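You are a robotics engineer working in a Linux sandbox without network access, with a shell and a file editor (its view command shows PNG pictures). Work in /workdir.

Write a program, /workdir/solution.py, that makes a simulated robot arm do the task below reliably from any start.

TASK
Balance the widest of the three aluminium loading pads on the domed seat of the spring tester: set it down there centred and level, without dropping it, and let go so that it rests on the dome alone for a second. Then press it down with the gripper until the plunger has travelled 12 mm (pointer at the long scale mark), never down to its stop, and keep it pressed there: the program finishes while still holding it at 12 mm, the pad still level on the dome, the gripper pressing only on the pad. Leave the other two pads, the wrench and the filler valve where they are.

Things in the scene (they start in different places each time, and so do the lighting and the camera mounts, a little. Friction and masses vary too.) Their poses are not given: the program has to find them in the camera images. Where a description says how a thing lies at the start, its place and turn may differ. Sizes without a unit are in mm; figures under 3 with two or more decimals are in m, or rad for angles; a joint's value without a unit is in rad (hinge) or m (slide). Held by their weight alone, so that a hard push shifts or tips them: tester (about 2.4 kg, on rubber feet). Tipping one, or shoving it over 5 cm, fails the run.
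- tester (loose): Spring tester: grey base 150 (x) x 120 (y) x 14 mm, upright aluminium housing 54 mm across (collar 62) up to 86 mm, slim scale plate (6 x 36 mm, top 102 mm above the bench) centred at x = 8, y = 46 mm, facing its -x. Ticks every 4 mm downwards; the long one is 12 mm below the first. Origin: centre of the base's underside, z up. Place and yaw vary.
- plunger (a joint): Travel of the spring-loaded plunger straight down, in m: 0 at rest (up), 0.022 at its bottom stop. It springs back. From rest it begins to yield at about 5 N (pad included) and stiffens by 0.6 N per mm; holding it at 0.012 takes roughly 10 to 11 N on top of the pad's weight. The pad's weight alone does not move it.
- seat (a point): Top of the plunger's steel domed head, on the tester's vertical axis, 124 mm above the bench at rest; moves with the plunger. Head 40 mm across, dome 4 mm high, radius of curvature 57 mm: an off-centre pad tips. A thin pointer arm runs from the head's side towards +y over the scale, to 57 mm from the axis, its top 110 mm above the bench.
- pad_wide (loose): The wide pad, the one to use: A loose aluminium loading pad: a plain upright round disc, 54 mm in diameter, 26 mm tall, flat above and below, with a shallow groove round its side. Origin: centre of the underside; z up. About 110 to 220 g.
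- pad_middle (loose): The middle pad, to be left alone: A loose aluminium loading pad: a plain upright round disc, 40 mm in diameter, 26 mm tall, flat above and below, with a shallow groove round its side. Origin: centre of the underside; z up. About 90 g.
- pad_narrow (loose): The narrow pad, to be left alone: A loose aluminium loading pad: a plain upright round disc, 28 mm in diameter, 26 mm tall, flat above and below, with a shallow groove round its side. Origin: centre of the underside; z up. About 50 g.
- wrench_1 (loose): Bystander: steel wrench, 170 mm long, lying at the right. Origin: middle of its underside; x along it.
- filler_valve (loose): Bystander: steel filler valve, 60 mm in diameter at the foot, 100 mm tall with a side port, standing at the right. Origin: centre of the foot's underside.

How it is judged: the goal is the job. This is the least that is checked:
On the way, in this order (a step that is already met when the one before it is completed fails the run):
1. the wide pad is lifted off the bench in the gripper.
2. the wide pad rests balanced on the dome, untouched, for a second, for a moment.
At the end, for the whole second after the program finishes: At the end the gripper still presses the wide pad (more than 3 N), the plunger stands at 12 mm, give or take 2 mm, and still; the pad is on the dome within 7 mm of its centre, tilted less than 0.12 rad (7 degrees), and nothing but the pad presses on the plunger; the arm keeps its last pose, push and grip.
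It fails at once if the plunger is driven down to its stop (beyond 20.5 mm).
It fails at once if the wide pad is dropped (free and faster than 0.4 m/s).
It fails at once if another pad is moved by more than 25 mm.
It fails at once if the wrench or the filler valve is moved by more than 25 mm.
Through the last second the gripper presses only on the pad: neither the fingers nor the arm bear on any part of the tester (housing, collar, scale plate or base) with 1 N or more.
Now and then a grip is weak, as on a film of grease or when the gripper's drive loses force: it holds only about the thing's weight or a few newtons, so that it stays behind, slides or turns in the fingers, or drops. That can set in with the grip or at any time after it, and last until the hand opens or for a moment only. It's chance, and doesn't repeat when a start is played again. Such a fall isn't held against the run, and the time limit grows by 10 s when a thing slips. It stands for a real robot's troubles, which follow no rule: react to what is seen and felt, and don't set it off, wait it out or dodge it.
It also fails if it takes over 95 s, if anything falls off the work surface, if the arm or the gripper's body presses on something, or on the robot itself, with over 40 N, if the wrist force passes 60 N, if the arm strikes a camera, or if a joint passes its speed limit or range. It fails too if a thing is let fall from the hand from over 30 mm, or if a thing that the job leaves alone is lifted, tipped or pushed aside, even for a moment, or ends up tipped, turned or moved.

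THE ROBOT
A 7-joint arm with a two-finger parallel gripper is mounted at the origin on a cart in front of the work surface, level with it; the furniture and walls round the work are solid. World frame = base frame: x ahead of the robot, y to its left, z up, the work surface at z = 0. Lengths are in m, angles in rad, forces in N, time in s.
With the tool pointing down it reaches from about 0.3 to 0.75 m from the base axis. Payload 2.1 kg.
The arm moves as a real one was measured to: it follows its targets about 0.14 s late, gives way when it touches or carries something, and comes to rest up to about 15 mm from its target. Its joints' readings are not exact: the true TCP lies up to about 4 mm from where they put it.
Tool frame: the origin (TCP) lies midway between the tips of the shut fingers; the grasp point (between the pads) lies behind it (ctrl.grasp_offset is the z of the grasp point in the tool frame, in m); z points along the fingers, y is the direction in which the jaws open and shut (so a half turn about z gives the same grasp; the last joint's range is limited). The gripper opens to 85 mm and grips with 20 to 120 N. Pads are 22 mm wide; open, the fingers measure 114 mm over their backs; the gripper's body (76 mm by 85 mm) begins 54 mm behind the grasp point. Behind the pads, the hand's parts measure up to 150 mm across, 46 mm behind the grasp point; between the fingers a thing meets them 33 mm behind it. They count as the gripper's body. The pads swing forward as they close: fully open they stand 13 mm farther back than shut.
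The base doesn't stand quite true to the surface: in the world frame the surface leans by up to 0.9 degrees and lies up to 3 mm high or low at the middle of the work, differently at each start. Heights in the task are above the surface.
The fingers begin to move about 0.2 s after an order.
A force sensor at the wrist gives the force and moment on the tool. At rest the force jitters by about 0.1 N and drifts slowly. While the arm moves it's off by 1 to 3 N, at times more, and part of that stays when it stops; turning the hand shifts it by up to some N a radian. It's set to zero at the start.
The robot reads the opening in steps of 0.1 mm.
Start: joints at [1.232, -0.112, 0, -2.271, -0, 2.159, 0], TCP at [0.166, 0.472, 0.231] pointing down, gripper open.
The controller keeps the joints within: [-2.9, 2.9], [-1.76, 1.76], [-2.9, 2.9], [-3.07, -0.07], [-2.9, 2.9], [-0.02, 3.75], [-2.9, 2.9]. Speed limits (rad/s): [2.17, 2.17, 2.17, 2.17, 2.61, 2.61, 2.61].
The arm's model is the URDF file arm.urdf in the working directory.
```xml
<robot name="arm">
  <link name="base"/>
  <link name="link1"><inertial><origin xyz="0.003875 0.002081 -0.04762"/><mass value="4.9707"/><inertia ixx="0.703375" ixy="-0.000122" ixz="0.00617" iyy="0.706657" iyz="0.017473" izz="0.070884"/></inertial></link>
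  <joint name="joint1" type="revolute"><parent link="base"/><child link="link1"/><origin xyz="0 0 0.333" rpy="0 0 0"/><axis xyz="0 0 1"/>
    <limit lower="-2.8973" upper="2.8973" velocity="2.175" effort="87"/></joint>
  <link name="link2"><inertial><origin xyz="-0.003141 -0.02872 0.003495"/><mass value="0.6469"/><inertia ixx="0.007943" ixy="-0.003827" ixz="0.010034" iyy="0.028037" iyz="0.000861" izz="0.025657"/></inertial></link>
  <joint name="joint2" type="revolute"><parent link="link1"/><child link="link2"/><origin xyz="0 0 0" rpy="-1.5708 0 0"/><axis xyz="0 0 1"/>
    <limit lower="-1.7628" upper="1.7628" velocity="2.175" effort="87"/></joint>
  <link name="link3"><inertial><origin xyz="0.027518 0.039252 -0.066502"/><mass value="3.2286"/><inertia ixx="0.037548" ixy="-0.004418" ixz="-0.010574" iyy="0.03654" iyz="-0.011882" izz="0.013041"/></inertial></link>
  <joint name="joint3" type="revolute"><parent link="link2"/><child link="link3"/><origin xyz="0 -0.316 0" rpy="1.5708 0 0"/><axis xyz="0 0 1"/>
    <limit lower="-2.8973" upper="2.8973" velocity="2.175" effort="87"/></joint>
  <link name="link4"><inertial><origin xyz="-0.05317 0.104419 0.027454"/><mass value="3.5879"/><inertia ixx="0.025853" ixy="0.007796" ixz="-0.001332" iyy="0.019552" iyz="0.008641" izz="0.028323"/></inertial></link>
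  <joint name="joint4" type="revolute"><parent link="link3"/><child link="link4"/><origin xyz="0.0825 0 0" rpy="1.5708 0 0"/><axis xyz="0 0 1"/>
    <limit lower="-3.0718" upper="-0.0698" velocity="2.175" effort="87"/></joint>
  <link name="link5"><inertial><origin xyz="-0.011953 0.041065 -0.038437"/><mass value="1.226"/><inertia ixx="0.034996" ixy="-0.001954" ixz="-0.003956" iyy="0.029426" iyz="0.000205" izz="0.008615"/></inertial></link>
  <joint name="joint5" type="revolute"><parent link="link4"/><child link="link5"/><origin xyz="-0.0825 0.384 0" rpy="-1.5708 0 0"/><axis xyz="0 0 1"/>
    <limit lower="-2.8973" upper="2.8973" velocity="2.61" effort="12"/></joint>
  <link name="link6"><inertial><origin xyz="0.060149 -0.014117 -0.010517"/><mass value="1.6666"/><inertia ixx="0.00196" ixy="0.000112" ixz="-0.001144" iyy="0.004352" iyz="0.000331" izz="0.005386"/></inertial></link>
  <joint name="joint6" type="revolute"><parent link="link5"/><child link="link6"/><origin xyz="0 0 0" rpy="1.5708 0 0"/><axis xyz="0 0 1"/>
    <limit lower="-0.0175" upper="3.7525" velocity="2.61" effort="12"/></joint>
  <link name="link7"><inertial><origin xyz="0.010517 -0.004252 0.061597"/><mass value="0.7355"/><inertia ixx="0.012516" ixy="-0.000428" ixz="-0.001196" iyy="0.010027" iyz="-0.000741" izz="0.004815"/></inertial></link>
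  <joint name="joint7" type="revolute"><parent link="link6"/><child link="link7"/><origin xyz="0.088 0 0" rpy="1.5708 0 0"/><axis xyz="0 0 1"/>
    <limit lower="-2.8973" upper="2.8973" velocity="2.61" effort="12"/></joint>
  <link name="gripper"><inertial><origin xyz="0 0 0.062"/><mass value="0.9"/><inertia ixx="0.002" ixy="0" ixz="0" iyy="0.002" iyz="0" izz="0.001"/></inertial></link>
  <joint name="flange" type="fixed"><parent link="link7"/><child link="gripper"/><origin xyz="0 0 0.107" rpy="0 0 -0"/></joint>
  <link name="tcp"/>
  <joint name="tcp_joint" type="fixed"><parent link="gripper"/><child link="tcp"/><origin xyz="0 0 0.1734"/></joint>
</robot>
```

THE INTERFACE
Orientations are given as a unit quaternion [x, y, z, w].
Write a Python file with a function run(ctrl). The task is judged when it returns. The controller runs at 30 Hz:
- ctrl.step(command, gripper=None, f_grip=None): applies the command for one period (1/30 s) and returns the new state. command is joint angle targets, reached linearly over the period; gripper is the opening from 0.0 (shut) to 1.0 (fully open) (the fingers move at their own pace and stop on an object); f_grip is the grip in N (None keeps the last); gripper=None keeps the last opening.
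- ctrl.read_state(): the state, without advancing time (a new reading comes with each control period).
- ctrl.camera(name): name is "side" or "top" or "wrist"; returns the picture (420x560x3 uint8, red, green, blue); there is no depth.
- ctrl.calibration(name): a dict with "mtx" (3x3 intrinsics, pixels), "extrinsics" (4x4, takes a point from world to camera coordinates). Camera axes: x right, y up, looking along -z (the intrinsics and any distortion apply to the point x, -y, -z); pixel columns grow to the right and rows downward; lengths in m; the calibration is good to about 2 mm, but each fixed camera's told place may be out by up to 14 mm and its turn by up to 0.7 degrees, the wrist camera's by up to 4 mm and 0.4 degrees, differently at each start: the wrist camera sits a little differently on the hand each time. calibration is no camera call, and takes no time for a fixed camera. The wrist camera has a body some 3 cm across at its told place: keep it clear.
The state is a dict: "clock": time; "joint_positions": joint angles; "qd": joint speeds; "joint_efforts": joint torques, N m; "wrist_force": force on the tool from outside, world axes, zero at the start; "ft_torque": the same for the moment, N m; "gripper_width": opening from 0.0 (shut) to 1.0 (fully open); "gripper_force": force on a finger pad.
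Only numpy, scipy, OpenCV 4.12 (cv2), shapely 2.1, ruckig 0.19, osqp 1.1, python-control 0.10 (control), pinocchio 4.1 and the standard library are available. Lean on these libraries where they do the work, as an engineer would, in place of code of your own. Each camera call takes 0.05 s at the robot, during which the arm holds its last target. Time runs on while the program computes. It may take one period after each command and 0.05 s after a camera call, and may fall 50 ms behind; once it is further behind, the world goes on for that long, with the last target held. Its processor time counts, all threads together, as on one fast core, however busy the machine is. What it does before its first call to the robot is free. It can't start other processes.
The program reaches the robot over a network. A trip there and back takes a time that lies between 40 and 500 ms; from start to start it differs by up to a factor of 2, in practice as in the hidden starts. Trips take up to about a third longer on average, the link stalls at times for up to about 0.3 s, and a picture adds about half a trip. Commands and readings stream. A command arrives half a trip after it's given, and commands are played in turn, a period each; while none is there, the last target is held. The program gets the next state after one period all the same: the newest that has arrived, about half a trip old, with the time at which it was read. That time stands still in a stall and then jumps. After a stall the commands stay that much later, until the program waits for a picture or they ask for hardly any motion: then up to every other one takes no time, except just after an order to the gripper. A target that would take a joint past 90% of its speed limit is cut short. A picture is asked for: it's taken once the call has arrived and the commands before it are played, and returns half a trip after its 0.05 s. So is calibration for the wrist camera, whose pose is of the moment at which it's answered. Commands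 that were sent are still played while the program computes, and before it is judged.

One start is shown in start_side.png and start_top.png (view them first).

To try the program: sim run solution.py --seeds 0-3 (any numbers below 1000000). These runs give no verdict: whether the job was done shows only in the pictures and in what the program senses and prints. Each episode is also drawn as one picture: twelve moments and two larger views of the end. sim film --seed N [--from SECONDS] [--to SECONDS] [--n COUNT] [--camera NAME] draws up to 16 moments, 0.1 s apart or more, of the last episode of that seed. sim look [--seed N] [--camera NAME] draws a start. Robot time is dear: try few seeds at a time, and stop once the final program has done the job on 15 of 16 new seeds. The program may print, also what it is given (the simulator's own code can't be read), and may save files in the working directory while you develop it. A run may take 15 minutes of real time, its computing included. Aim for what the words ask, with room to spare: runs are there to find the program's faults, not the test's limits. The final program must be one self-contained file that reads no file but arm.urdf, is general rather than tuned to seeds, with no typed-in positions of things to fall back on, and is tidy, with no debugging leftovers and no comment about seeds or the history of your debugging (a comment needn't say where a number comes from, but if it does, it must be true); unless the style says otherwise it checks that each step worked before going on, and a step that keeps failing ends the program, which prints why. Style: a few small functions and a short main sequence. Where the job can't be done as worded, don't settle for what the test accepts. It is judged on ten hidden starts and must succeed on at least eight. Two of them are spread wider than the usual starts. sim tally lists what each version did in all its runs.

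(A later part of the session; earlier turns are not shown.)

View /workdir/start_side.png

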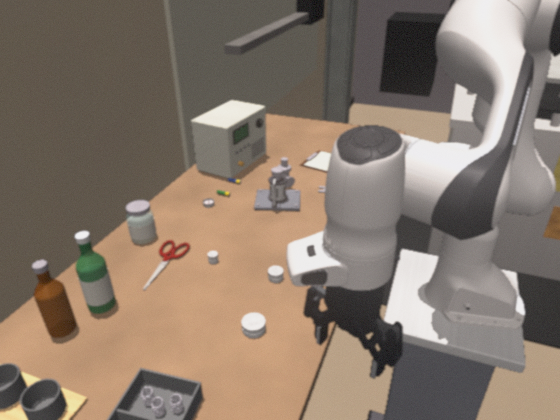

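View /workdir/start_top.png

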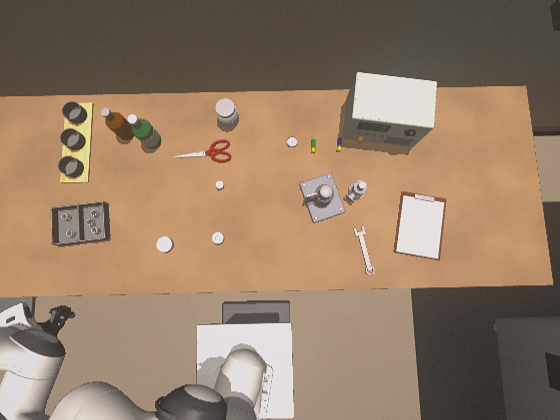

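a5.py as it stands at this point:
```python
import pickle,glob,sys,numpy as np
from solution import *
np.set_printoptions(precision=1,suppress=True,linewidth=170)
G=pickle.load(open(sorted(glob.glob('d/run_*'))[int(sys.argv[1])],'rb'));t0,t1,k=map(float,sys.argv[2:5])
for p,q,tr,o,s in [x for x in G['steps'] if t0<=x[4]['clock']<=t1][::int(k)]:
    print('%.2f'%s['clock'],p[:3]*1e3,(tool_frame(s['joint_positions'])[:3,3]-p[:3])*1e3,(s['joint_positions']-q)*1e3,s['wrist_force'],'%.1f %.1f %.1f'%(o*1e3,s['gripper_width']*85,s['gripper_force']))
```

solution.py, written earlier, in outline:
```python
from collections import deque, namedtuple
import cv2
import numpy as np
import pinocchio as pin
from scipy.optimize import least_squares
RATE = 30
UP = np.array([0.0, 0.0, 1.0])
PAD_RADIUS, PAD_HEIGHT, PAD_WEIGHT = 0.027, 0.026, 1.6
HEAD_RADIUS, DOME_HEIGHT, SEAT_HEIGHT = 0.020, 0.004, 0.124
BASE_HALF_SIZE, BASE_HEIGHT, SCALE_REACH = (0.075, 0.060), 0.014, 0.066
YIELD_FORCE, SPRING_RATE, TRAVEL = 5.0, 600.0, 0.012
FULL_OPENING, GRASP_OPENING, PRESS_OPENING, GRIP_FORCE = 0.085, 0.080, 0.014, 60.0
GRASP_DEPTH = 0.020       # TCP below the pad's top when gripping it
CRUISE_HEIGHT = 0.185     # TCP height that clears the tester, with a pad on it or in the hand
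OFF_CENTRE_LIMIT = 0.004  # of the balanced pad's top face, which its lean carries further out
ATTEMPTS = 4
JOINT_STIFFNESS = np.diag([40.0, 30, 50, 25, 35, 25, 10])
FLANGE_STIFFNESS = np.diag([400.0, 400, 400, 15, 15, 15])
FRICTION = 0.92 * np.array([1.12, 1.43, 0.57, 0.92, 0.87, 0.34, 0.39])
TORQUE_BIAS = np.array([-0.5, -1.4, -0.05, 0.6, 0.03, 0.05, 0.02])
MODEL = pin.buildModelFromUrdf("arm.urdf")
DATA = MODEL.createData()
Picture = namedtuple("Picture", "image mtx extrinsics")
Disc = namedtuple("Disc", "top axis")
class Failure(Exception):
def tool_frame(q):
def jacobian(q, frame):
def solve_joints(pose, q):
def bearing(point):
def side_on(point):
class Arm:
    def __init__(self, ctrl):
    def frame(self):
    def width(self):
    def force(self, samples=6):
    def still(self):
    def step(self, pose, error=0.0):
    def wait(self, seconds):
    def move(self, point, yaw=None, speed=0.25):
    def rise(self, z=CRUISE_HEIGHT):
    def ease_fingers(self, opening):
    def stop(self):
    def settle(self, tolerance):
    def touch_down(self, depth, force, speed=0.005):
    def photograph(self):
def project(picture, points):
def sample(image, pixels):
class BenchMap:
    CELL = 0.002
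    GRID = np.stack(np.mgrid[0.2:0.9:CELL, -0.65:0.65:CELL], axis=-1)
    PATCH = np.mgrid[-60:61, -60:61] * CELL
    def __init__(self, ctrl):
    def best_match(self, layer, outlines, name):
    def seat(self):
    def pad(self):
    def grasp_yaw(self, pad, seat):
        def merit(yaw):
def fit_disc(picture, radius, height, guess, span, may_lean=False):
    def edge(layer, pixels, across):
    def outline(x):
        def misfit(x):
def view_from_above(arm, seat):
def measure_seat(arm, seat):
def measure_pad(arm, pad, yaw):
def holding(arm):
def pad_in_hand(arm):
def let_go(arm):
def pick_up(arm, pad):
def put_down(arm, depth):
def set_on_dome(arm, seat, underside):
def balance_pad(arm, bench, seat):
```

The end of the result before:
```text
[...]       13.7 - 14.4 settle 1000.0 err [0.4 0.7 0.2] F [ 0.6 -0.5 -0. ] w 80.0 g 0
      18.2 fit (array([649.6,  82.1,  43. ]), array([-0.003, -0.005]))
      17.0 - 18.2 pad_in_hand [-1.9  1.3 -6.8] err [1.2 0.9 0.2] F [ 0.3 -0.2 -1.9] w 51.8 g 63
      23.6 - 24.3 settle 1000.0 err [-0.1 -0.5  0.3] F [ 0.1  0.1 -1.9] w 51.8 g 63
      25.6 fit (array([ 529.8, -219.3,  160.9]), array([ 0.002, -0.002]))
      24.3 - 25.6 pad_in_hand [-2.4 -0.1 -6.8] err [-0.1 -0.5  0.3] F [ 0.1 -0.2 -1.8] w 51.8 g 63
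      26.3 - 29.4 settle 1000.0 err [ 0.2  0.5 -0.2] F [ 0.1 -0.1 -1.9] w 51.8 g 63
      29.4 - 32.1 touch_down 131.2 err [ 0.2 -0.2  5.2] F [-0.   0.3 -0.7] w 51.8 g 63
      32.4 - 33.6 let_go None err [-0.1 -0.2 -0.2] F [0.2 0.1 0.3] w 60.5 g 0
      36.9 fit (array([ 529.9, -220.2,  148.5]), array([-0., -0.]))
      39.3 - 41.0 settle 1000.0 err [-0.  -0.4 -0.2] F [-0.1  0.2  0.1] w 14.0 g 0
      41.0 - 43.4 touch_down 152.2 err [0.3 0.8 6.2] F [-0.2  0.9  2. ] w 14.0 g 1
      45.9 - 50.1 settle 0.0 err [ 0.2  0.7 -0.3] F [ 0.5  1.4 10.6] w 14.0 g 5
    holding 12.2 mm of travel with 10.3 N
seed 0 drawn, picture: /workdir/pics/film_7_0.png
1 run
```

```bash
cd /workdir; python3 a5.py -1 26 35 4; python3 a5.py -1 41 52 4
cat > a6.py <<'E'
import pickle,glob,sys,numpy as np,cv2
from solution import *
rows=[]
for f in [sorted(glob.glob('d/run_*'))[int(a)] for a in sys.argv[1:]]:
  G=pickle.load(open(f,'rb'));I=[]
  for pic,a,r,s in G['fits']:
    pic=Picture(*pic);v=cv2.resize((255*(pic.image[...,::-1]/255.)**.7).astype('uint8'),None,fx=2,fy=2)
    c=r[0] if r else a[2]
    if r:
      e1=np.cross(r[1],[1,0,0]);e2=np.cross(r[1],e1)
      for t in np.linspace(0,6.283,36,endpoint=False):
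        for h in {0,a[1]}:
          cv2.circle(v,tuple((project(pic,c+a[0]*(np.cos(t)*e1+np.sin(t)*e2)-h*r[1])*2+.5).round().astype(int)),1,(0,255,0) if h==0 else (0,0,255),-1)
    v=cv2.getRectSubPix(v,(480,480),tuple(project(pic,c-.005*UP)*2));I.append(cv2.resize(v,(320,320),interpolation=cv2.INTER_AREA))
  I+=[I[0]*0]*(-len(I)%6);rows+=[np.hstack(I[i:i+6]) for i in range(0,len(I),6)]
cv2.imwrite('m.png',np.vstack(rows))
E
python3 a6.py -1
```

View /workdir/m.png

View /workdir/pics/film_7_0.png

```text
26.00 [ 532.6 -217.7  140.1] [-0.4 -1.4  1.6] [-7.3 -1.6  4.6  2.5  0.  -4.9 -1.3] [ 0.3  0.  -1.8] 0.0 51.8 62.8
26.12 [ 532.7 -217.3  139.5] [-0.5 -1.8  2.2] [-8.  -2.4  4.6  3.  -0.  -6.2 -2. ] [ 0.2 -0.  -1.8] 0.0 51.8 62.8
26.27 [ 532.8 -217.2  139.4] [-0.6 -1.9  2.3] [-8.3 -2.7  4.6  3.2  0.  -6.6 -2.3] [ 0.1 -0.1 -1.7] 0.0 51.8 62.8
26.40 [ 532.8 -217.2  139.4] [-0.4 -1.7  2.3] [-7.9 -2.7  4.6  3.2  0.  -6.5 -2.3] [ 0.2 -0.4 -1.7] 0.0 51.8 62.8
26.53 [ 532.8 -217.2  139.4] [-0.1 -0.8  2.2] [-6.2 -2.7  4.6  2.7  0.  -5.8 -2.3] [ 0.2  0.1 -1.9] 0.0 51.8 62.8
26.66 [ 532.8 -217.2  139.4] [0.2 0.2 1.7] [-4.5 -2.3  4.6  1.9  0.  -4.4 -1.5] [-0.1  0.6 -1.5] 0.0 51.8 62.8
26.80 [ 532.8 -217.2  139.4] [0.3 0.8 1.1] [-3.4 -1.5  4.6  1.2  0.  -3.  -0.8] [-0.3 -0.3 -1.9] 0.0 51.8 62.8
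26.92 [ 532.8 -217.2  139.4] [0.3 0.9 0.8] [-3.2 -0.9  4.6  1.   0.  -2.5 -0.6] [-0.1 -0.1 -1.9] 0.0 51.8 62.8
26.92 [ 532.8 -217.2  139.4] [0.3 0.9 0.8] [-3.2 -0.9  4.6  1.   0.  -2.5 -0.6] [-0.1 -0.1 -1.9] 0.0 51.8 62.8
27.19 [ 532.8 -217.2  139.4] [0.2 0.6 0.5] [-2.1 -0.6  3.1  0.8  0.  -1.9 -0.6] [-0.2 -0.1 -1.6] 0.0 51.8 62.8
27.33 [ 532.8 -217.2  139.4] [0.2 0.7 0.3] [-1.  -0.3  2.1  0.5  0.  -1.4 -0.6] [ 0.1  0.1 -2.1] 0.0 51.8 62.8
27.47 [ 532.8 -217.2  139.4] [0.2 0.8 0.2] [-0.5 -0.2  1.9  0.4  0.  -1.1 -0.6] [-0.   0.1 -1.7] 0.0 51.8 62.8
27.59 [ 532.8 -217.2  139.4] [0.3 1.  0.1] [-0.  -0.   1.8  0.2  0.  -0.8 -0.6] [ 0.   0.3 -1.7] 0.0 51.8 62.8
27.73 [ 532.8 -217.2  139.4] [ 0.4  1.3 -0.1] [ 0.6  0.1  1.8  0.1  0.  -0.4 -0.6] [-0.   0.1 -1.9] 0.0 51.8 62.8
27.86 [ 532.8 -217.2  139.4] [ 0.5  1.5 -0.2] [ 1.   0.3  1.6 -0.   0.  -0.1 -0.4] [-0.1 -0.1 -1.9] 0.0 51.8 62.8
28.00 [ 532.8 -217.2  139.4] [ 0.5  1.4 -0.2] [ 1.1  0.3  1.4 -0.1  0.   0.1 -0.4] [-0.1  0.1 -1.8] 0.0 51.8 62.8
28.13 [ 532.8 -217.2  139.4] [ 0.4  1.3 -0.2] [ 1.1  0.3  1.1 -0.1  0.   0.2 -0.4] [-0.2  0.2 -1.7] 0.0 51.8 62.8
28.27 [ 532.8 -217.2  139.4] [ 0.4  1.1 -0.2] [ 1.1  0.3  0.9 -0.1  0.   0.3 -0.4] [-0.2  0.2 -2.1] 0.0 51.8 62.8
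28.40 [ 532.8 -217.2  139.4] [ 0.4  1.  -0.2] [ 1.2  0.3  0.7 -0.2  0.   0.3 -0.3] [-0.2  0.  -1.7] 0.0 51.8 62.8
28.52 [ 532.8 -217.2  139.4] [ 0.3  0.9 -0.2] [ 1.2  0.3  0.5 -0.2  0.   0.4 -0.3] [-0.1 -0.  -1.8] 0.0 51.8 62.8
28.67 [ 532.8 -217.2  139.4] [ 0.3  0.8 -0.2] [ 1.2  0.3  0.4 -0.2  0.   0.4 -0.2] [ 0.1  0.1 -2. ] 0.0 51.8 62.8
28.80 [ 532.8 -217.2  139.4] [ 0.3  0.7 -0.2] [ 1.2  0.3  0.2 -0.2  0.   0.4 -0.2] [ 0.1  0.1 -1.8] 0.0 51.8 62.8
28.93 [ 532.8 -217.2  139.4] [ 0.3  0.7 -0.2] [ 1.2  0.3  0.1 -0.2  0.   0.4 -0.1] [ 0.   0.2 -1.8] 0.0 51.8 62.8
29.07 [ 532.8 -217.2  139.4] [ 0.2  0.6 -0.2] [ 1.2  0.3  0.  -0.2  0.   0.4 -0.1] [-0.  -0.1 -1.7] 0.0 51.8 62.8
29.20 [ 532.8 -217.2  139.4] [ 0.2  0.6 -0.2] [ 1.2  0.3 -0.  -0.2  0.   0.4 -0.1] [ 0.  -0.1 -1.6] 0.0 51.8 62.8
29.33 [ 532.8 -217.2  139.4] [ 0.2  0.5 -0.2] [ 1.2  0.3 -0.2 -0.2  0.   0.5 -0. ] [-0.1  0.  -1.6] 0.0 51.8 62.8
29.46 [ 532.8 -217.2  139. ] [0.2 0.5 0.1] [ 1.2 -0.2 -0.3  0.1  0.  -0.3  0. ] [-0.2  0.3 -1.8] 0.0 51.8 62.8
29.60 [ 532.8 -217.2  138.4] [0.1 0.4 0.8] [ 1.2 -1.3 -0.4  0.5  0.  -1.8  0.1] [-0.   0.1 -1.9] 0.0 51.8 62.8
29.73 [ 532.8 -217.2  137.7] [0.1 0.3 1.5] [ 1.2 -2.3 -0.5  1.  -0.  -3.3  0.1] [ 0.   0.1 -1.8] 0.0 51.8 62.8
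29.86 [ 532.8 -217.2  137. ] [0.1 0.3 2.1] [ 1.2 -3.4 -0.6  1.4  0.  -4.8  0.1] [ 0.2  0.3 -1.8] 0.0 51.8 62.8
29.99 [ 532.8 -217.2  136.4] [0.1 0.3 2.8] [ 1.2 -4.4 -0.7  1.8  0.  -6.3  0.2] [-0.   0.4 -2. ] 0.0 51.8 62.8
30.13 [ 532.8 -217.2  135.7] [0.1 0.2 3.3] [ 1.2 -5.4 -0.7  2.1  0.  -7.3  0.2] [-0.3  0.1 -1.8] 0.0 51.8 62.8
30.15 [ 532.8 -217.2  135. ] [0.1 0.2 4. ] [ 1.2 -6.4 -0.7  2.5  0.  -8.7  0.2] [-0.2  0.  -1.6] 0.0 51.8 62.8
30.39 [ 532.8 -217.2  134.4] [0.1 0.2 3.5] [ 1.2 -5.8 -0.8  1.9 -0.  -7.5  0.2] [ 0.3  0.2 -2. ] 0.0 51.8 62.8
30.53 [ 532.8 -217.2  133.7] [0.  0.2 3.4] [ 1.1 -5.6 -0.8  1.9  0.  -7.3  0.3] [ 0.2 -0.  -1.4] 0.0 51.8 62.8
30.67 [ 532.8 -217.2  133. ] [0.  0.2 3.6] [ 1.2 -5.8 -0.8  2.2  0.  -8.1  0.3] [ 0.1  0.  -1.6] 0.0 51.8 62.8
30.80 [ 532.8 -217.2  132.4] [0.1 0.2 4. ] [ 1.2 -6.4 -0.8  2.5  0.  -8.7  0.4] [ 0.   0.2 -1.8] 0.0 51.8 62.8
30.93 [ 532.8 -217.2  131.7] [0.1 0.2 4.1] [ 1.2 -6.7 -0.8  2.5  0.  -8.9  0.4] [ 0.  -0.  -1.4] 0.0 51.8 62.8
31.06 [ 532.8 -217.2  131. ] [0.1 0.2 4.2] [ 1.2 -6.8 -0.8  2.4  0.  -9.   0.5] [-0.1 -0.  -1.5] 0.0 51.8 62.8
31.20 [ 532.8 -217.2  130.4] [0.1 0.2 4. ] [ 1.1 -6.7 -0.8  2.3  0.  -8.9  0.5] [ 0.1  0.2 -1.5] 0.0 51.8 62.8
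31.33 [ 532.8 -217.2  129.7] [0.  0.1 4. ] [ 1.  -6.6 -0.8  2.4  0.  -8.9  0.5] [ 0.1  0.2 -1.4] 0.0 51.8 62.8
31.45 [ 532.8 -217.2  129. ] [0.  0.  4.1] [ 0.9 -6.7 -0.8  2.5  0.  -9.1  0.5] [ 0.  -0.  -1.4] 0.0 51.8 62.8
31.60 [ 532.8 -217.2  128.4] [ 0. -0.  4.] [ 0.9 -6.6 -0.8  2.4  0.  -8.9  0.5] [-0.  -0.2 -1.7] 0.0 51.8 62.8
31.73 [ 532.8 -217.2  127.7] [ 0.  -0.   4.1] [ 0.8 -6.7 -0.8  2.5  0.  -9.1  0.5] [-0.2  0.2 -1.7] 0.0 51.8 62.8
31.87 [ 532.8 -217.2  127. ] [ 0.1 -0.1  4.2] [ 0.8 -6.8 -0.8  2.6  0.  -9.1  0.5] [-0.2  0.3 -0.6] 0.0 51.8 62.8
32.00 [ 532.8 -217.2  126.4] [ 0.2 -0.1  4.9] [  0.7  -7.9  -0.8   2.9   0.  -10.    0.5] [ 0.1  0.2 -1. ] 0.0 51.8 62.8
32.13 [ 532.8 -217.2  131.2] [ 0.3 -0.2  0. ] [ 0.7  0.1 -0.8 -0.2  0.   1.6  0.5] [-0.1  0.3 -0.5] 0.0 51.8 62.8
32.27 [ 532.8 -217.2  131.2] [ 0.3 -0.2 -0. ] [ 0.7  0.1 -0.8 -0.5  0.   2.3  0.5] [-0.4  0.2 -0. ] 0.0 51.8 62.8
32.40 [ 532.8 -217.2  131.2] [ 0.4 -0.3 -0.1] [ 0.7  0.1 -0.8 -0.7  0.   3.1  0.5] [-0.3  0.5  0.2] 51.8 51.8 62.9
32.53 [ 532.8 -217.2  131.2] [ 0.5 -0.3 -0.1] [ 0.7  0.1 -0.8 -0.9  0.   3.8  0.5] [-0.2  0.3  0.4] 55.7 51.8 62.9
32.67 [ 532.8 -217.2  131.2] [ 0.6 -0.4 -0.1] [ 0.6  0.1 -0.8 -1.1  0.   4.6  0.5] [-0.3  0.2  0.9] 59.6 51.8 62.9
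32.79 [ 532.8 -217.2  131.2] [ 0.7 -0.4 -0.1] [ 0.6  0.1 -0.8 -1.2  0.   5.   0.5] [-0.7  0.2  1.5] 63.5 51.8 62.9
32.92 [ 532.8 -217.2  131.2] [ 0.7 -0.4 -0. ] [ 0.6 -0.1 -0.8 -1.2  0.   5.   0.5] [-0.3  0.1 -0.5] 67.4 51.8 62.9
33.05 [ 532.8 -217.2  131.2] [ 0.7 -0.4  0.1] [ 0.6 -0.2 -0.8 -1.1  0.   4.5  0.5] [ 0.1  0.2 -0.9] 71.2 51.8 62.9
33.20 [ 532.8 -217.2  131.2] [ 0.4 -0.3 -0. ] [ 0.6 -0.2 -0.8 -1.1  0.   3.5  0.5] [ 0.2 -0.  -0.1] 75.1 51.8 62.9
33.33 [ 532.8 -217.2  131.2] [-0.1 -0.1 -0.2] [ 0.6 -0.2 -0.8 -1.1  0.   1.7  0.5] [-0.2  0.3 -0.1] 79.0 54.1 0.0
33.47 [ 532.8 -217.2  131.2] [-0.1 -0.2 -0.2] [ 0.5 -0.2 -0.8 -1.   0.   1.5  0.5] [-0.   0.1  0.5] 80.0 58.0 0.0
33.60 [ 532.8 -217.2  131.2] [-0.1 -0.2 -0.2] [ 0.5 -0.2 -0.8 -1.   0.   1.5  0.5] [0.3 0.1 0.2] 80.0 61.9 0.0
33.73 [ 532.8 -217.2  132.6] [-0.1 -0.2 -1.5] [ 0.4  2.  -0.8 -1.9  0.   4.5  0.5] [-0.   0.4  0.2] 80.0 65.8 0.0
33.87 [ 532.8 -217.2  137.7] [-0.1 -0.2 -6.6] [ 0.5 10.2 -0.8 -5.1  0.  16.   0.5] [-0.1  0.3  0.3] 80.0 69.6 0.0
33.99 [ 532.8 -217.2  146.7] [ -0.1  -0.2 -15.6] [  0.5  24.3  -0.8 -11.4   0.   36.4   0.5] [0.2 0.1 0.2] 80.0 73.1 0.0
34.13 [ 532.8 -217.2  158.1] [ -0.1  -0.2 -27.1] [  0.4  41.5  -0.8 -20.3   0.   62.6   0.5] [-0.1  0.1  0.2] 80.0 77.4 0.0
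34.25 [ 532.8 -217.2  169.5] [ -0.1  -0.2 -38.5] [  0.5  57.9  -0.8 -30.3   0.   88.9   0.5] [-0.   0.1  0.3] 80.0 80.0 0.0
34.40 [ 532.8 -217.2  178.6] [ -0.1  -0.2 -47.5] [  0.5  70.3  -0.8 -38.7   0.  109.8   0.5] [ 0.1  0.1 -0.1] 80.0 80.0 0.0
34.53 [ 532.8 -217.2  183.6] [  0.1  -0.3 -51.6] [  0.4  76.   -0.8 -42.4   0.  119.    0.5] [-0.5  0.4 -0.1] 80.0 80.0 0.0
34.67 [ 532.8 -217.2  185. ] [  0.2  -0.3 -48.7] [  0.4  72.   -0.8 -39.2   0.  110.6   0.5] [0.1 0.5 0.4] 80.0 80.0 0.0
34.80 [ 533.  -216.6  185. ] [  0.2  -1.1 -40. ] [ -0.8  59.4  -0.8 -31.3   0.   89.6  -0.7] [-0.1  0.9 -0.8] 80.0 80.0 0.0
34.93 [ 535.1 -210.8  185. ] [ -1.7  -6.9 -28. ] [-11.4  42.   -0.8 -21.2   0.   62.4 -11.3] [-0.2  0.7 -0.9] 80.0 80.0 0.0
41.02 [ 530.4 -217.3  157.5] [-0.  -0.4 -0.3] [-2.1  0.7  1.4  0.2  0.   0.4  0.2] [-0.3  0.4  0.1] 14.0 14.0 0.0
41.16 [ 530.4 -217.3  157. ] [-0.1 -0.4  0.3] [-1.9 -0.1  1.1  0.6  0.  -0.7  0.2] [ 0.  -0.   0.4] 14.0 14.0 0.0
41.29 [ 530.4 -217.3  156.4] [-0.1 -0.5  0.9] [-1.9 -1.1  1.   1.2  0.  -2.3  0.2] [-0.2  0.2  0.2] 14.0 14.0 0.0
41.42 [ 530.4 -217.3  155.7] [-0.1 -0.5  1.6] [-1.8 -2.1  0.9  1.7  0.  -3.8  0.2] [0.1 0.3 0.2] 14.0 14.0 0.0
41.55 [ 530.4 -217.3  155. ] [-0.1 -0.5  2.3] [-1.6 -3.1  0.7  2.3  0.  -5.3  0.2] [-0.2  0.3  0.1] 14.0 14.0 0.0
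41.69 [ 530.4 -217.3  154.4] [-0.1 -0.4  2.9] [-1.2 -4.   0.5  2.8  0.  -6.8  0.2] [-0.2  0.2  0.2] 14.0 14.0 0.0
41.83 [ 530.4 -217.3  153.7] [-0.1 -0.3  3.4] [-1.  -5.   0.4  2.9  0.  -8.   0.2] [-0.3  0.2  0.1] 14.0 14.0 0.0
41.96 [ 530.4 -217.3  153. ] [-0.3 -0.2  3.7] [-0.8 -6.   0.3  2.3  0.  -8.3  0.2] [-0.1 -0.1  0.3] 14.0 14.0 0.0
42.09 [ 530.4 -217.3  152.4] [-0.3 -0.1  3.7] [-0.6 -6.3  0.2  1.9  0.  -8.2  0.2] [-0.   0.1 -0.2] 14.0 14.0 0.0
42.22 [ 530.4 -217.3  151.7] [-0.3 -0.1  3.6] [-0.4 -6.2  0.1  1.9  0.  -8.2  0.2] [0.4 0.5 0.1] 14.0 14.0 0.0
42.34 [ 530.4 -217.3  151. ] [-0.3 -0.   3.6] [-0.3 -6.   0.   2.   0.  -8.2  0.2] [ 0.1 -0.3 -0. ] 14.0 14.0 0.0
42.49 [ 530.4 -217.3  150.4] [-0.3  0.   3.4] [-0.1 -5.7 -0.1  2.   0.  -8.   0.2] [-0.1 -0.2  0.2] 14.0 14.0 0.0
42.61 [ 530.4 -217.3  149.7] [-0.3  0.1  3.6] [ 0.1 -6.1 -0.1  2.2  0.  -8.8  0.2] [-0.3  0.2  0.7] 14.0 14.0 0.2
42.76 [ 530.4 -217.3  149. ] [-0.3  0.4  4.1] [ 0.6 -7.  -0.1  2.1  0.  -9.6  0.2] [-0.1  0.3  0.5] 14.0 14.0 0.3
42.89 [ 530.4 -217.3  148.4] [-0.2  0.5  4.5] [  0.8  -7.8  -0.1   2.1   0.  -10.1   0.2] [0.1 0.6 0.9] 14.0 14.0 0.4
43.02 [ 530.4 -217.3  147.7] [-0.   0.6  4.9] [  1.   -8.4  -0.1   2.3   0.  -10.3   0.2] [-0.   0.4  1.1] 14.0 14.0 0.5
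43.15 [ 530.4 -217.3  147. ] [0.1 0.7 5.4] [  1.2  -9.1  -0.1   2.6   0.  -10.8   0.2] [-0.   0.7  1.4] 14.0 14.0 0.6
43.27 [ 530.4 -217.3  146.4] [0.3 0.7 5.9] [  1.4  -9.9  -0.1   2.9   0.  -11.5   0.2] [-0.1  0.4  1.9] 14.0 14.0 0.8
43.42 [ 530.4 -217.3  152. ] [0.3 0.7 0.2] [ 1.5 -1.2 -0.1 -1.6  0.   2.   0.2] [-0.3  0.7  2. ] 14.0 14.0 1.0
43.56 [ 530.4 -217.3  151.2] [0.3 0.7 1. ] [ 1.5 -2.5 -0.1 -1.1  0.   0.3  0.2] [-0.4  1.   2.7] 14.0 14.0 1.3
43.69 [ 530.4 -217.3  150.4] [0.4 0.7 1.8] [ 1.5 -3.7 -0.1 -0.6  0.  -1.   0.2] [-0.6  0.8  3.1] 14.0 14.0 1.5
43.82 [ 530.4 -217.3  149.6] [0.4 0.7 2.5] [ 1.5 -4.9 -0.1 -0.2  0.  -2.4  0.2] [-0.6  1.   3.5] 14.0 14.0 1.6
43.88 [ 530.4 -217.3  148.7] [0.5 0.6 3.3] [ 1.5 -6.2 -0.1  0.4  0.  -4.   0.2] [-0.6  0.6  3.4] 14.0 14.0 1.6
44.09 [ 530.4 -217.3  147.9] [0.3 0.7 3.9] [ 1.5 -7.2 -0.2  0.6  0.  -5.7  0.2] [0.3 0.4 3.4] 14.0 14.0 1.7
44.23 [ 530.4 -217.3  147.1] [0.3 0.7 3.9] [ 1.5 -6.9 -0.1  1.2  0.  -6.6  0.2] [1.  0.3 4.1] 14.0 14.0 1.9
44.35 [ 530.4 -217.3  146.3] [0.3 0.7 3.9] [ 1.5 -6.6 -0.2  1.8  0.  -7.4  0.2] [-0.1  0.4  4. ] 14.0 14.0 2.2
44.49 [ 530.4 -217.3  145.5] [0.3 0.7 4.1] [ 1.5 -6.6 -0.1  2.4  0.  -8.4  0.2] [0.4 0.5 4.7] 14.0 14.0 2.4
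44.62 [ 530.4 -217.3  144.7] [0.3 0.7 4.1] [ 1.5 -6.4 -0.1  3.   0.  -9.3  0.2] [0.4 0.3 5.3] 14.0 14.0 2.6
44.75 [ 530.4 -217.3  143.9] [0.3 0.7 4.1] [ 1.5 -6.  -0.1  3.6  0.  -9.9  0.2] [-0.2  0.7  5.3] 14.0 14.0 2.9
44.88 [ 530.4 -217.3  143. ] [0.3 0.7 4.1] [  1.5  -5.8  -0.1   3.8   0.  -10.4   0.2] [0.2 0.5 6.2] 14.0 14.0 3.1
45.02 [ 530.4 -217.3  142.2] [0.3 0.7 4. ] [  1.5  -5.7  -0.1   3.8   0.  -10.3   0.2] [0.6 0.7 6.9] 14.0 14.0 3.4
45.15 [ 530.4 -217.3  141.4] [0.3 0.7 4. ] [  1.5  -5.8  -0.1   3.8   0.  -10.4   0.2] [-0.1  0.4  7.1] 14.0 14.0 3.6
45.29 [ 530.4 -217.3  140.6] [0.3 0.7 4. ] [  1.5  -5.8  -0.1   3.7   0.  -10.3   0.2] [0.  1.1 7.6] 14.0 14.0 3.8
45.42 [ 530.4 -217.3  140.2] [0.3 0.7 3.5] [ 1.5 -5.1 -0.1  3.4  0.  -9.3  0.2] [0.2 0.8 8.2] 14.0 14.0 4.1
45.56 [ 530.4 -217.3  140.2] [0.3 0.7 2.7] [ 1.5 -3.8 -0.2  2.7  0.  -7.5  0.2] [0.1 0.4 8.6] 14.0 14.0 4.3
45.69 [ 530.4 -217.3  140.2] [0.2 0.7 1.9] [ 1.5 -2.6 -0.2  2.2  0.  -5.7  0.2] [-0.1  0.7  9.2] 14.0 14.0 4.6
45.83 [ 530.4 -217.3  140.2] [0.2 0.7 1.1] [ 1.5 -1.3 -0.2  1.6  0.  -3.8  0.2] [0.4 1.  9.9] 14.0 14.0 4.8
45.96 [ 530.4 -217.3  140.2] [0.2 0.7 0.2] [ 1.5  0.  -0.1  1.   0.  -2.   0.2] [0.7 1.2 9.7] 14.0 14.0 5.0
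46.08 [ 530.4 -217.3  140.2] [ 0.2  0.7 -0.4] [ 1.5  1.  -0.2  0.6  0.  -0.7  0.2] [ 0.3  1.  10.3] 14.0 14.0 5.2
46.23 [ 530.4 -217.3  140.2] [ 0.2  0.7 -0.5] [ 1.5  1.2 -0.1  0.6  0.  -0.5  0.2] [ 0.2  1.2 10.6] 14.0 14.0 5.2
46.35 [ 530.4 -217.3  140.2] [ 0.2  0.7 -0.5] [ 1.5  1.2 -0.1  0.6  0.  -0.5  0.2] [ 0.2  1.2 10.5] 14.0 14.0 5.2
46.49 [ 530.4 -217.3  140.2] [ 0.2  0.7 -0.5] [ 1.5  1.2 -0.2  0.6  0.  -0.5  0.2] [ 0.3  1.3 10.4] 14.0 14.0 5.2
46.62 [ 530.4 -217.3  140.2] [ 0.2  0.7 -0.5] [ 1.5  1.2 -0.1  0.6  0.  -0.5  0.2] [ 0.1  1.1 10.5] 14.0 14.0 5.2
46.76 [ 530.4 -217.3  140.2] [ 0.2  0.7 -0.5] [ 1.5  1.2 -0.2  0.6  0.  -0.5  0.2] [ 0.2  1.3 10.7] 14.0 14.0 5.2
46.89 [ 530.4 -217.3  140.2] [ 0.2  0.7 -0.5] [ 1.5  1.2 -0.2  0.6  0.  -0.5  0.2] [ 0.2  1.2 10.7] 14.0 14.0 5.2
47.02 [ 530.4 -217.3  140.2] [ 0.2  0.7 -0.5] [ 1.5  1.2 -0.1  0.6  0.  -0.5  0.2] [ 0.2  1.3 10.6] 14.0 14.0 5.2
47.16 [ 530.4 -217.3  140.2] [ 0.2  0.7 -0.5] [ 1.5  1.2 -0.1  0.6  0.  -0.5  0.2] [ 0.3  1.2 10.6] 14.0 14.0 5.2
47.29 [ 530.4 -217.3  140.2] [ 0.2  0.8 -0.5] [ 1.5  1.2 -0.1  0.6  0.  -0.5  0.2] [ 0.3  1.1 10.5] 14.0 14.0 5.2
47.42 [ 530.4 -217.3  140.2] [ 0.2  0.7 -0.5] [ 1.5  1.2 -0.1  0.6  0.  -0.5  0.2] [ 0.2  1.  10.6] 14.0 14.0 5.2
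47.56 [ 530.4 -217.3  140.2] [ 0.2  0.7 -0.5] [ 1.5  1.2 -0.1  0.6  0.  -0.5  0.2] [ 0.2  1.2 10.5] 14.0 14.0 5.2
47.68 [ 530.4 -217.3  140.2] [ 0.2  0.7 -0.5] [ 1.5  1.2 -0.1  0.6  0.  -0.5  0.2] [ 0.2  1.3 10.8] 14.0 14.0 5.2
47.83 [ 530.4 -217.3  140.2] [ 0.2  0.7 -0.5] [ 1.5  1.2 -0.2  0.6  0.  -0.5  0.2] [ 0.3  1.3 10.6] 14.0 14.0 5.2
47.96 [ 530.4 -217.3  140.2] [ 0.2  0.7 -0.5] [ 1.5  1.2 -0.1  0.6  0.  -0.5  0.2] [ 0.4  1.3 10.7] 14.0 14.0 5.2
48.08 [ 530.4 -217.3  140.2] [ 0.2  0.7 -0.5] [ 1.5  1.2 -0.2  0.6  0.  -0.5  0.2] [ 0.3  1.2 10.4] 14.0 14.0 5.2
48.23 [ 530.4 -217.3  140.2] [ 0.2  0.7 -0.5] [ 1.5  1.2 -0.2  0.6  0.  -0.5  0.2] [ 0.1  1.1 10.5] 14.0 14.0 5.2
48.36 [ 530.4 -217.3  140.2] [ 0.2  0.7 -0.5] [ 1.5  1.2 -0.2  0.6  0.  -0.5  0.2] [ 0.3  1.2 10.8] 14.0 14.0 5.2
48.48 [ 530.4 -217.3  140.2] [ 0.2  0.7 -0.5] [ 1.5  1.2 -0.2  0.6  0.  -0.5  0.2] [ 0.3  1.4 10.6] 14.0 14.0 5.2
48.62 [ 530.4 -217.3  140.2] [ 0.2  0.7 -0.5] [ 1.5  1.2 -0.1  0.6  0.  -0.5  0.2] [ 0.2  1.2 10.6] 14.0 14.0 5.2
48.76 [ 530.4 -217.3  140.2] [ 0.2  0.7 -0.5] [ 1.5  1.2 -0.1  0.6 -0.  -0.5  0.2] [ 0.3  1.2 10.6] 14.0 14.0 5.2
48.89 [ 530.4 -217.3  140.2] [ 0.2  0.7 -0.5] [ 1.5  1.2 -0.1  0.6  0.  -0.5  0.2] [ 0.2  1.2 10.5] 14.0 14.0 5.2
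49.02 [ 530.4 -217.3  140.2] [ 0.2  0.7 -0.5] [ 1.5  1.2 -0.1  0.6  0.  -0.4  0.2] [ 0.3  1.4 10.6] 14.0 14.0 5.2
49.16 [ 530.4 -217.3  140.2] [ 0.2  0.7 -0.5] [ 1.5  1.2 -0.2  0.6  0.  -0.5  0.2] [ 0.   1.3 10.5] 14.0 14.0 5.2
49.29 [ 530.4 -217.3  140.2] [ 0.2  0.7 -0.4] [ 1.5  1.2 -0.1  0.6  0.  -0.5  0.2] [ 0.1  1.3 10.6] 14.0 14.0 5.2
49.42 [ 530.4 -217.3  140.2] [ 0.2  0.7 -0.4] [ 1.5  1.1 -0.1  0.6  0.  -0.5  0.2] [ 0.1  1.4 10.8] 14.0 14.0 5.2
49.55 [ 530.4 -217.3  140.2] [ 0.2  0.7 -0.4] [ 1.5  1.1 -0.1  0.6  0.  -0.5  0.2] [ 0.2  1.3 10.4] 14.0 14.0 5.2
49.69 [ 530.4 -217.3  140.2] [ 0.2  0.7 -0.4] [ 1.5  1.  -0.1  0.5  0.  -0.5  0.2] [ 0.2  1.2 10.6] 14.0 14.0 5.2
49.83 [ 530.4 -217.3  140.2] [ 0.2  0.7 -0.3] [ 1.5  0.9 -0.1  0.5  0.  -0.5  0.2] [ 0.1  1.3 10.8] 14.0 14.0 5.2
49.94 [ 530.4 -217.3  140.2] [ 0.2  0.7 -0.3] [ 1.5  0.8 -0.2  0.5  0.  -0.5  0.2] [ 0.2  1.4 10.4] 14.0 14.0 5.2
50.08 [ 530.4 -217.3  140.2] [ 0.2  0.7 -0.3] [ 1.4  0.8 -0.1  0.4  0.  -0.4  0.2] [ 0.3  1.3 10.2] 14.0 14.0 5.2
50.22 [ 530.4 -217.3  140.2] [ 0.2  0.7 -0.3] [ 1.4  0.7 -0.1  0.4  0.  -0.4  0.2] [ 0.   1.5 10.4] 14.0 14.0 5.2
50.35 [ 530.4 -217.3  140.2] [ 0.2  0.7 -0.3] [ 1.4  0.6 -0.2  0.3  0.  -0.3  0.2] [ 0.3  1.5 10.7] 14.0 14.0 5.2
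50.49 [ 530.4 -217.3  140.2] [ 0.2  0.7 -0.2] [ 1.4  0.5 -0.2  0.2  0.  -0.3  0.2] [ 0.3  1.6 10.5] 14.0 14.0 5.2
50.62 [ 530.4 -217.3  140.2] [ 0.2  0.7 -0.2] [ 1.4  0.5 -0.1  0.2  0.  -0.2  0.2] [ 0.3  1.7 10.5] 14.0 14.0 5.2
50.73 [ 530.4 -217.3  140.2] [ 0.2  0.7 -0.2] [ 1.4  0.4 -0.1  0.1  0.  -0.2  0.2] [ 0.1  1.6 10.5] 14.0 14.0 5.2
50.89 [ 530.4 -217.3  140.2] [ 0.2  0.7 -0.2] [ 1.4  0.4 -0.1  0.1  0.  -0.1  0.2] [ 0.2  1.5 10.4] 14.0 14.0 5.2
51.02 [ 530.4 -217.3  140.2] [ 0.2  0.7 -0.2] [ 1.4  0.4 -0.2  0.1  0.  -0.1  0.2] [ 0.3  1.5 10.3] 14.0 14.0 5.2
51.16 [ 530.4 -217.3  140.2] [ 0.2  0.7 -0.2] [ 1.4  0.4 -0.1  0.1  0.  -0.1  0.2] [ 0.3  1.6 10.5] 14.0 14.0 5.2
51.27 [ 530.4 -217.3  140.2] [ 0.2  0.7 -0.2] [ 1.4  0.4 -0.1  0.1  0.  -0.1  0.2] [ 0.2  1.6 10.5] 14.0 14.0 5.2
51.42 [ 530.4 -217.3  140.2] [ 0.2  0.7 -0.2] [ 1.4  0.4 -0.1  0.1  0.  -0.1  0.2] [ 0.2  1.6 10.3] 14.0 14.0 5.2
```

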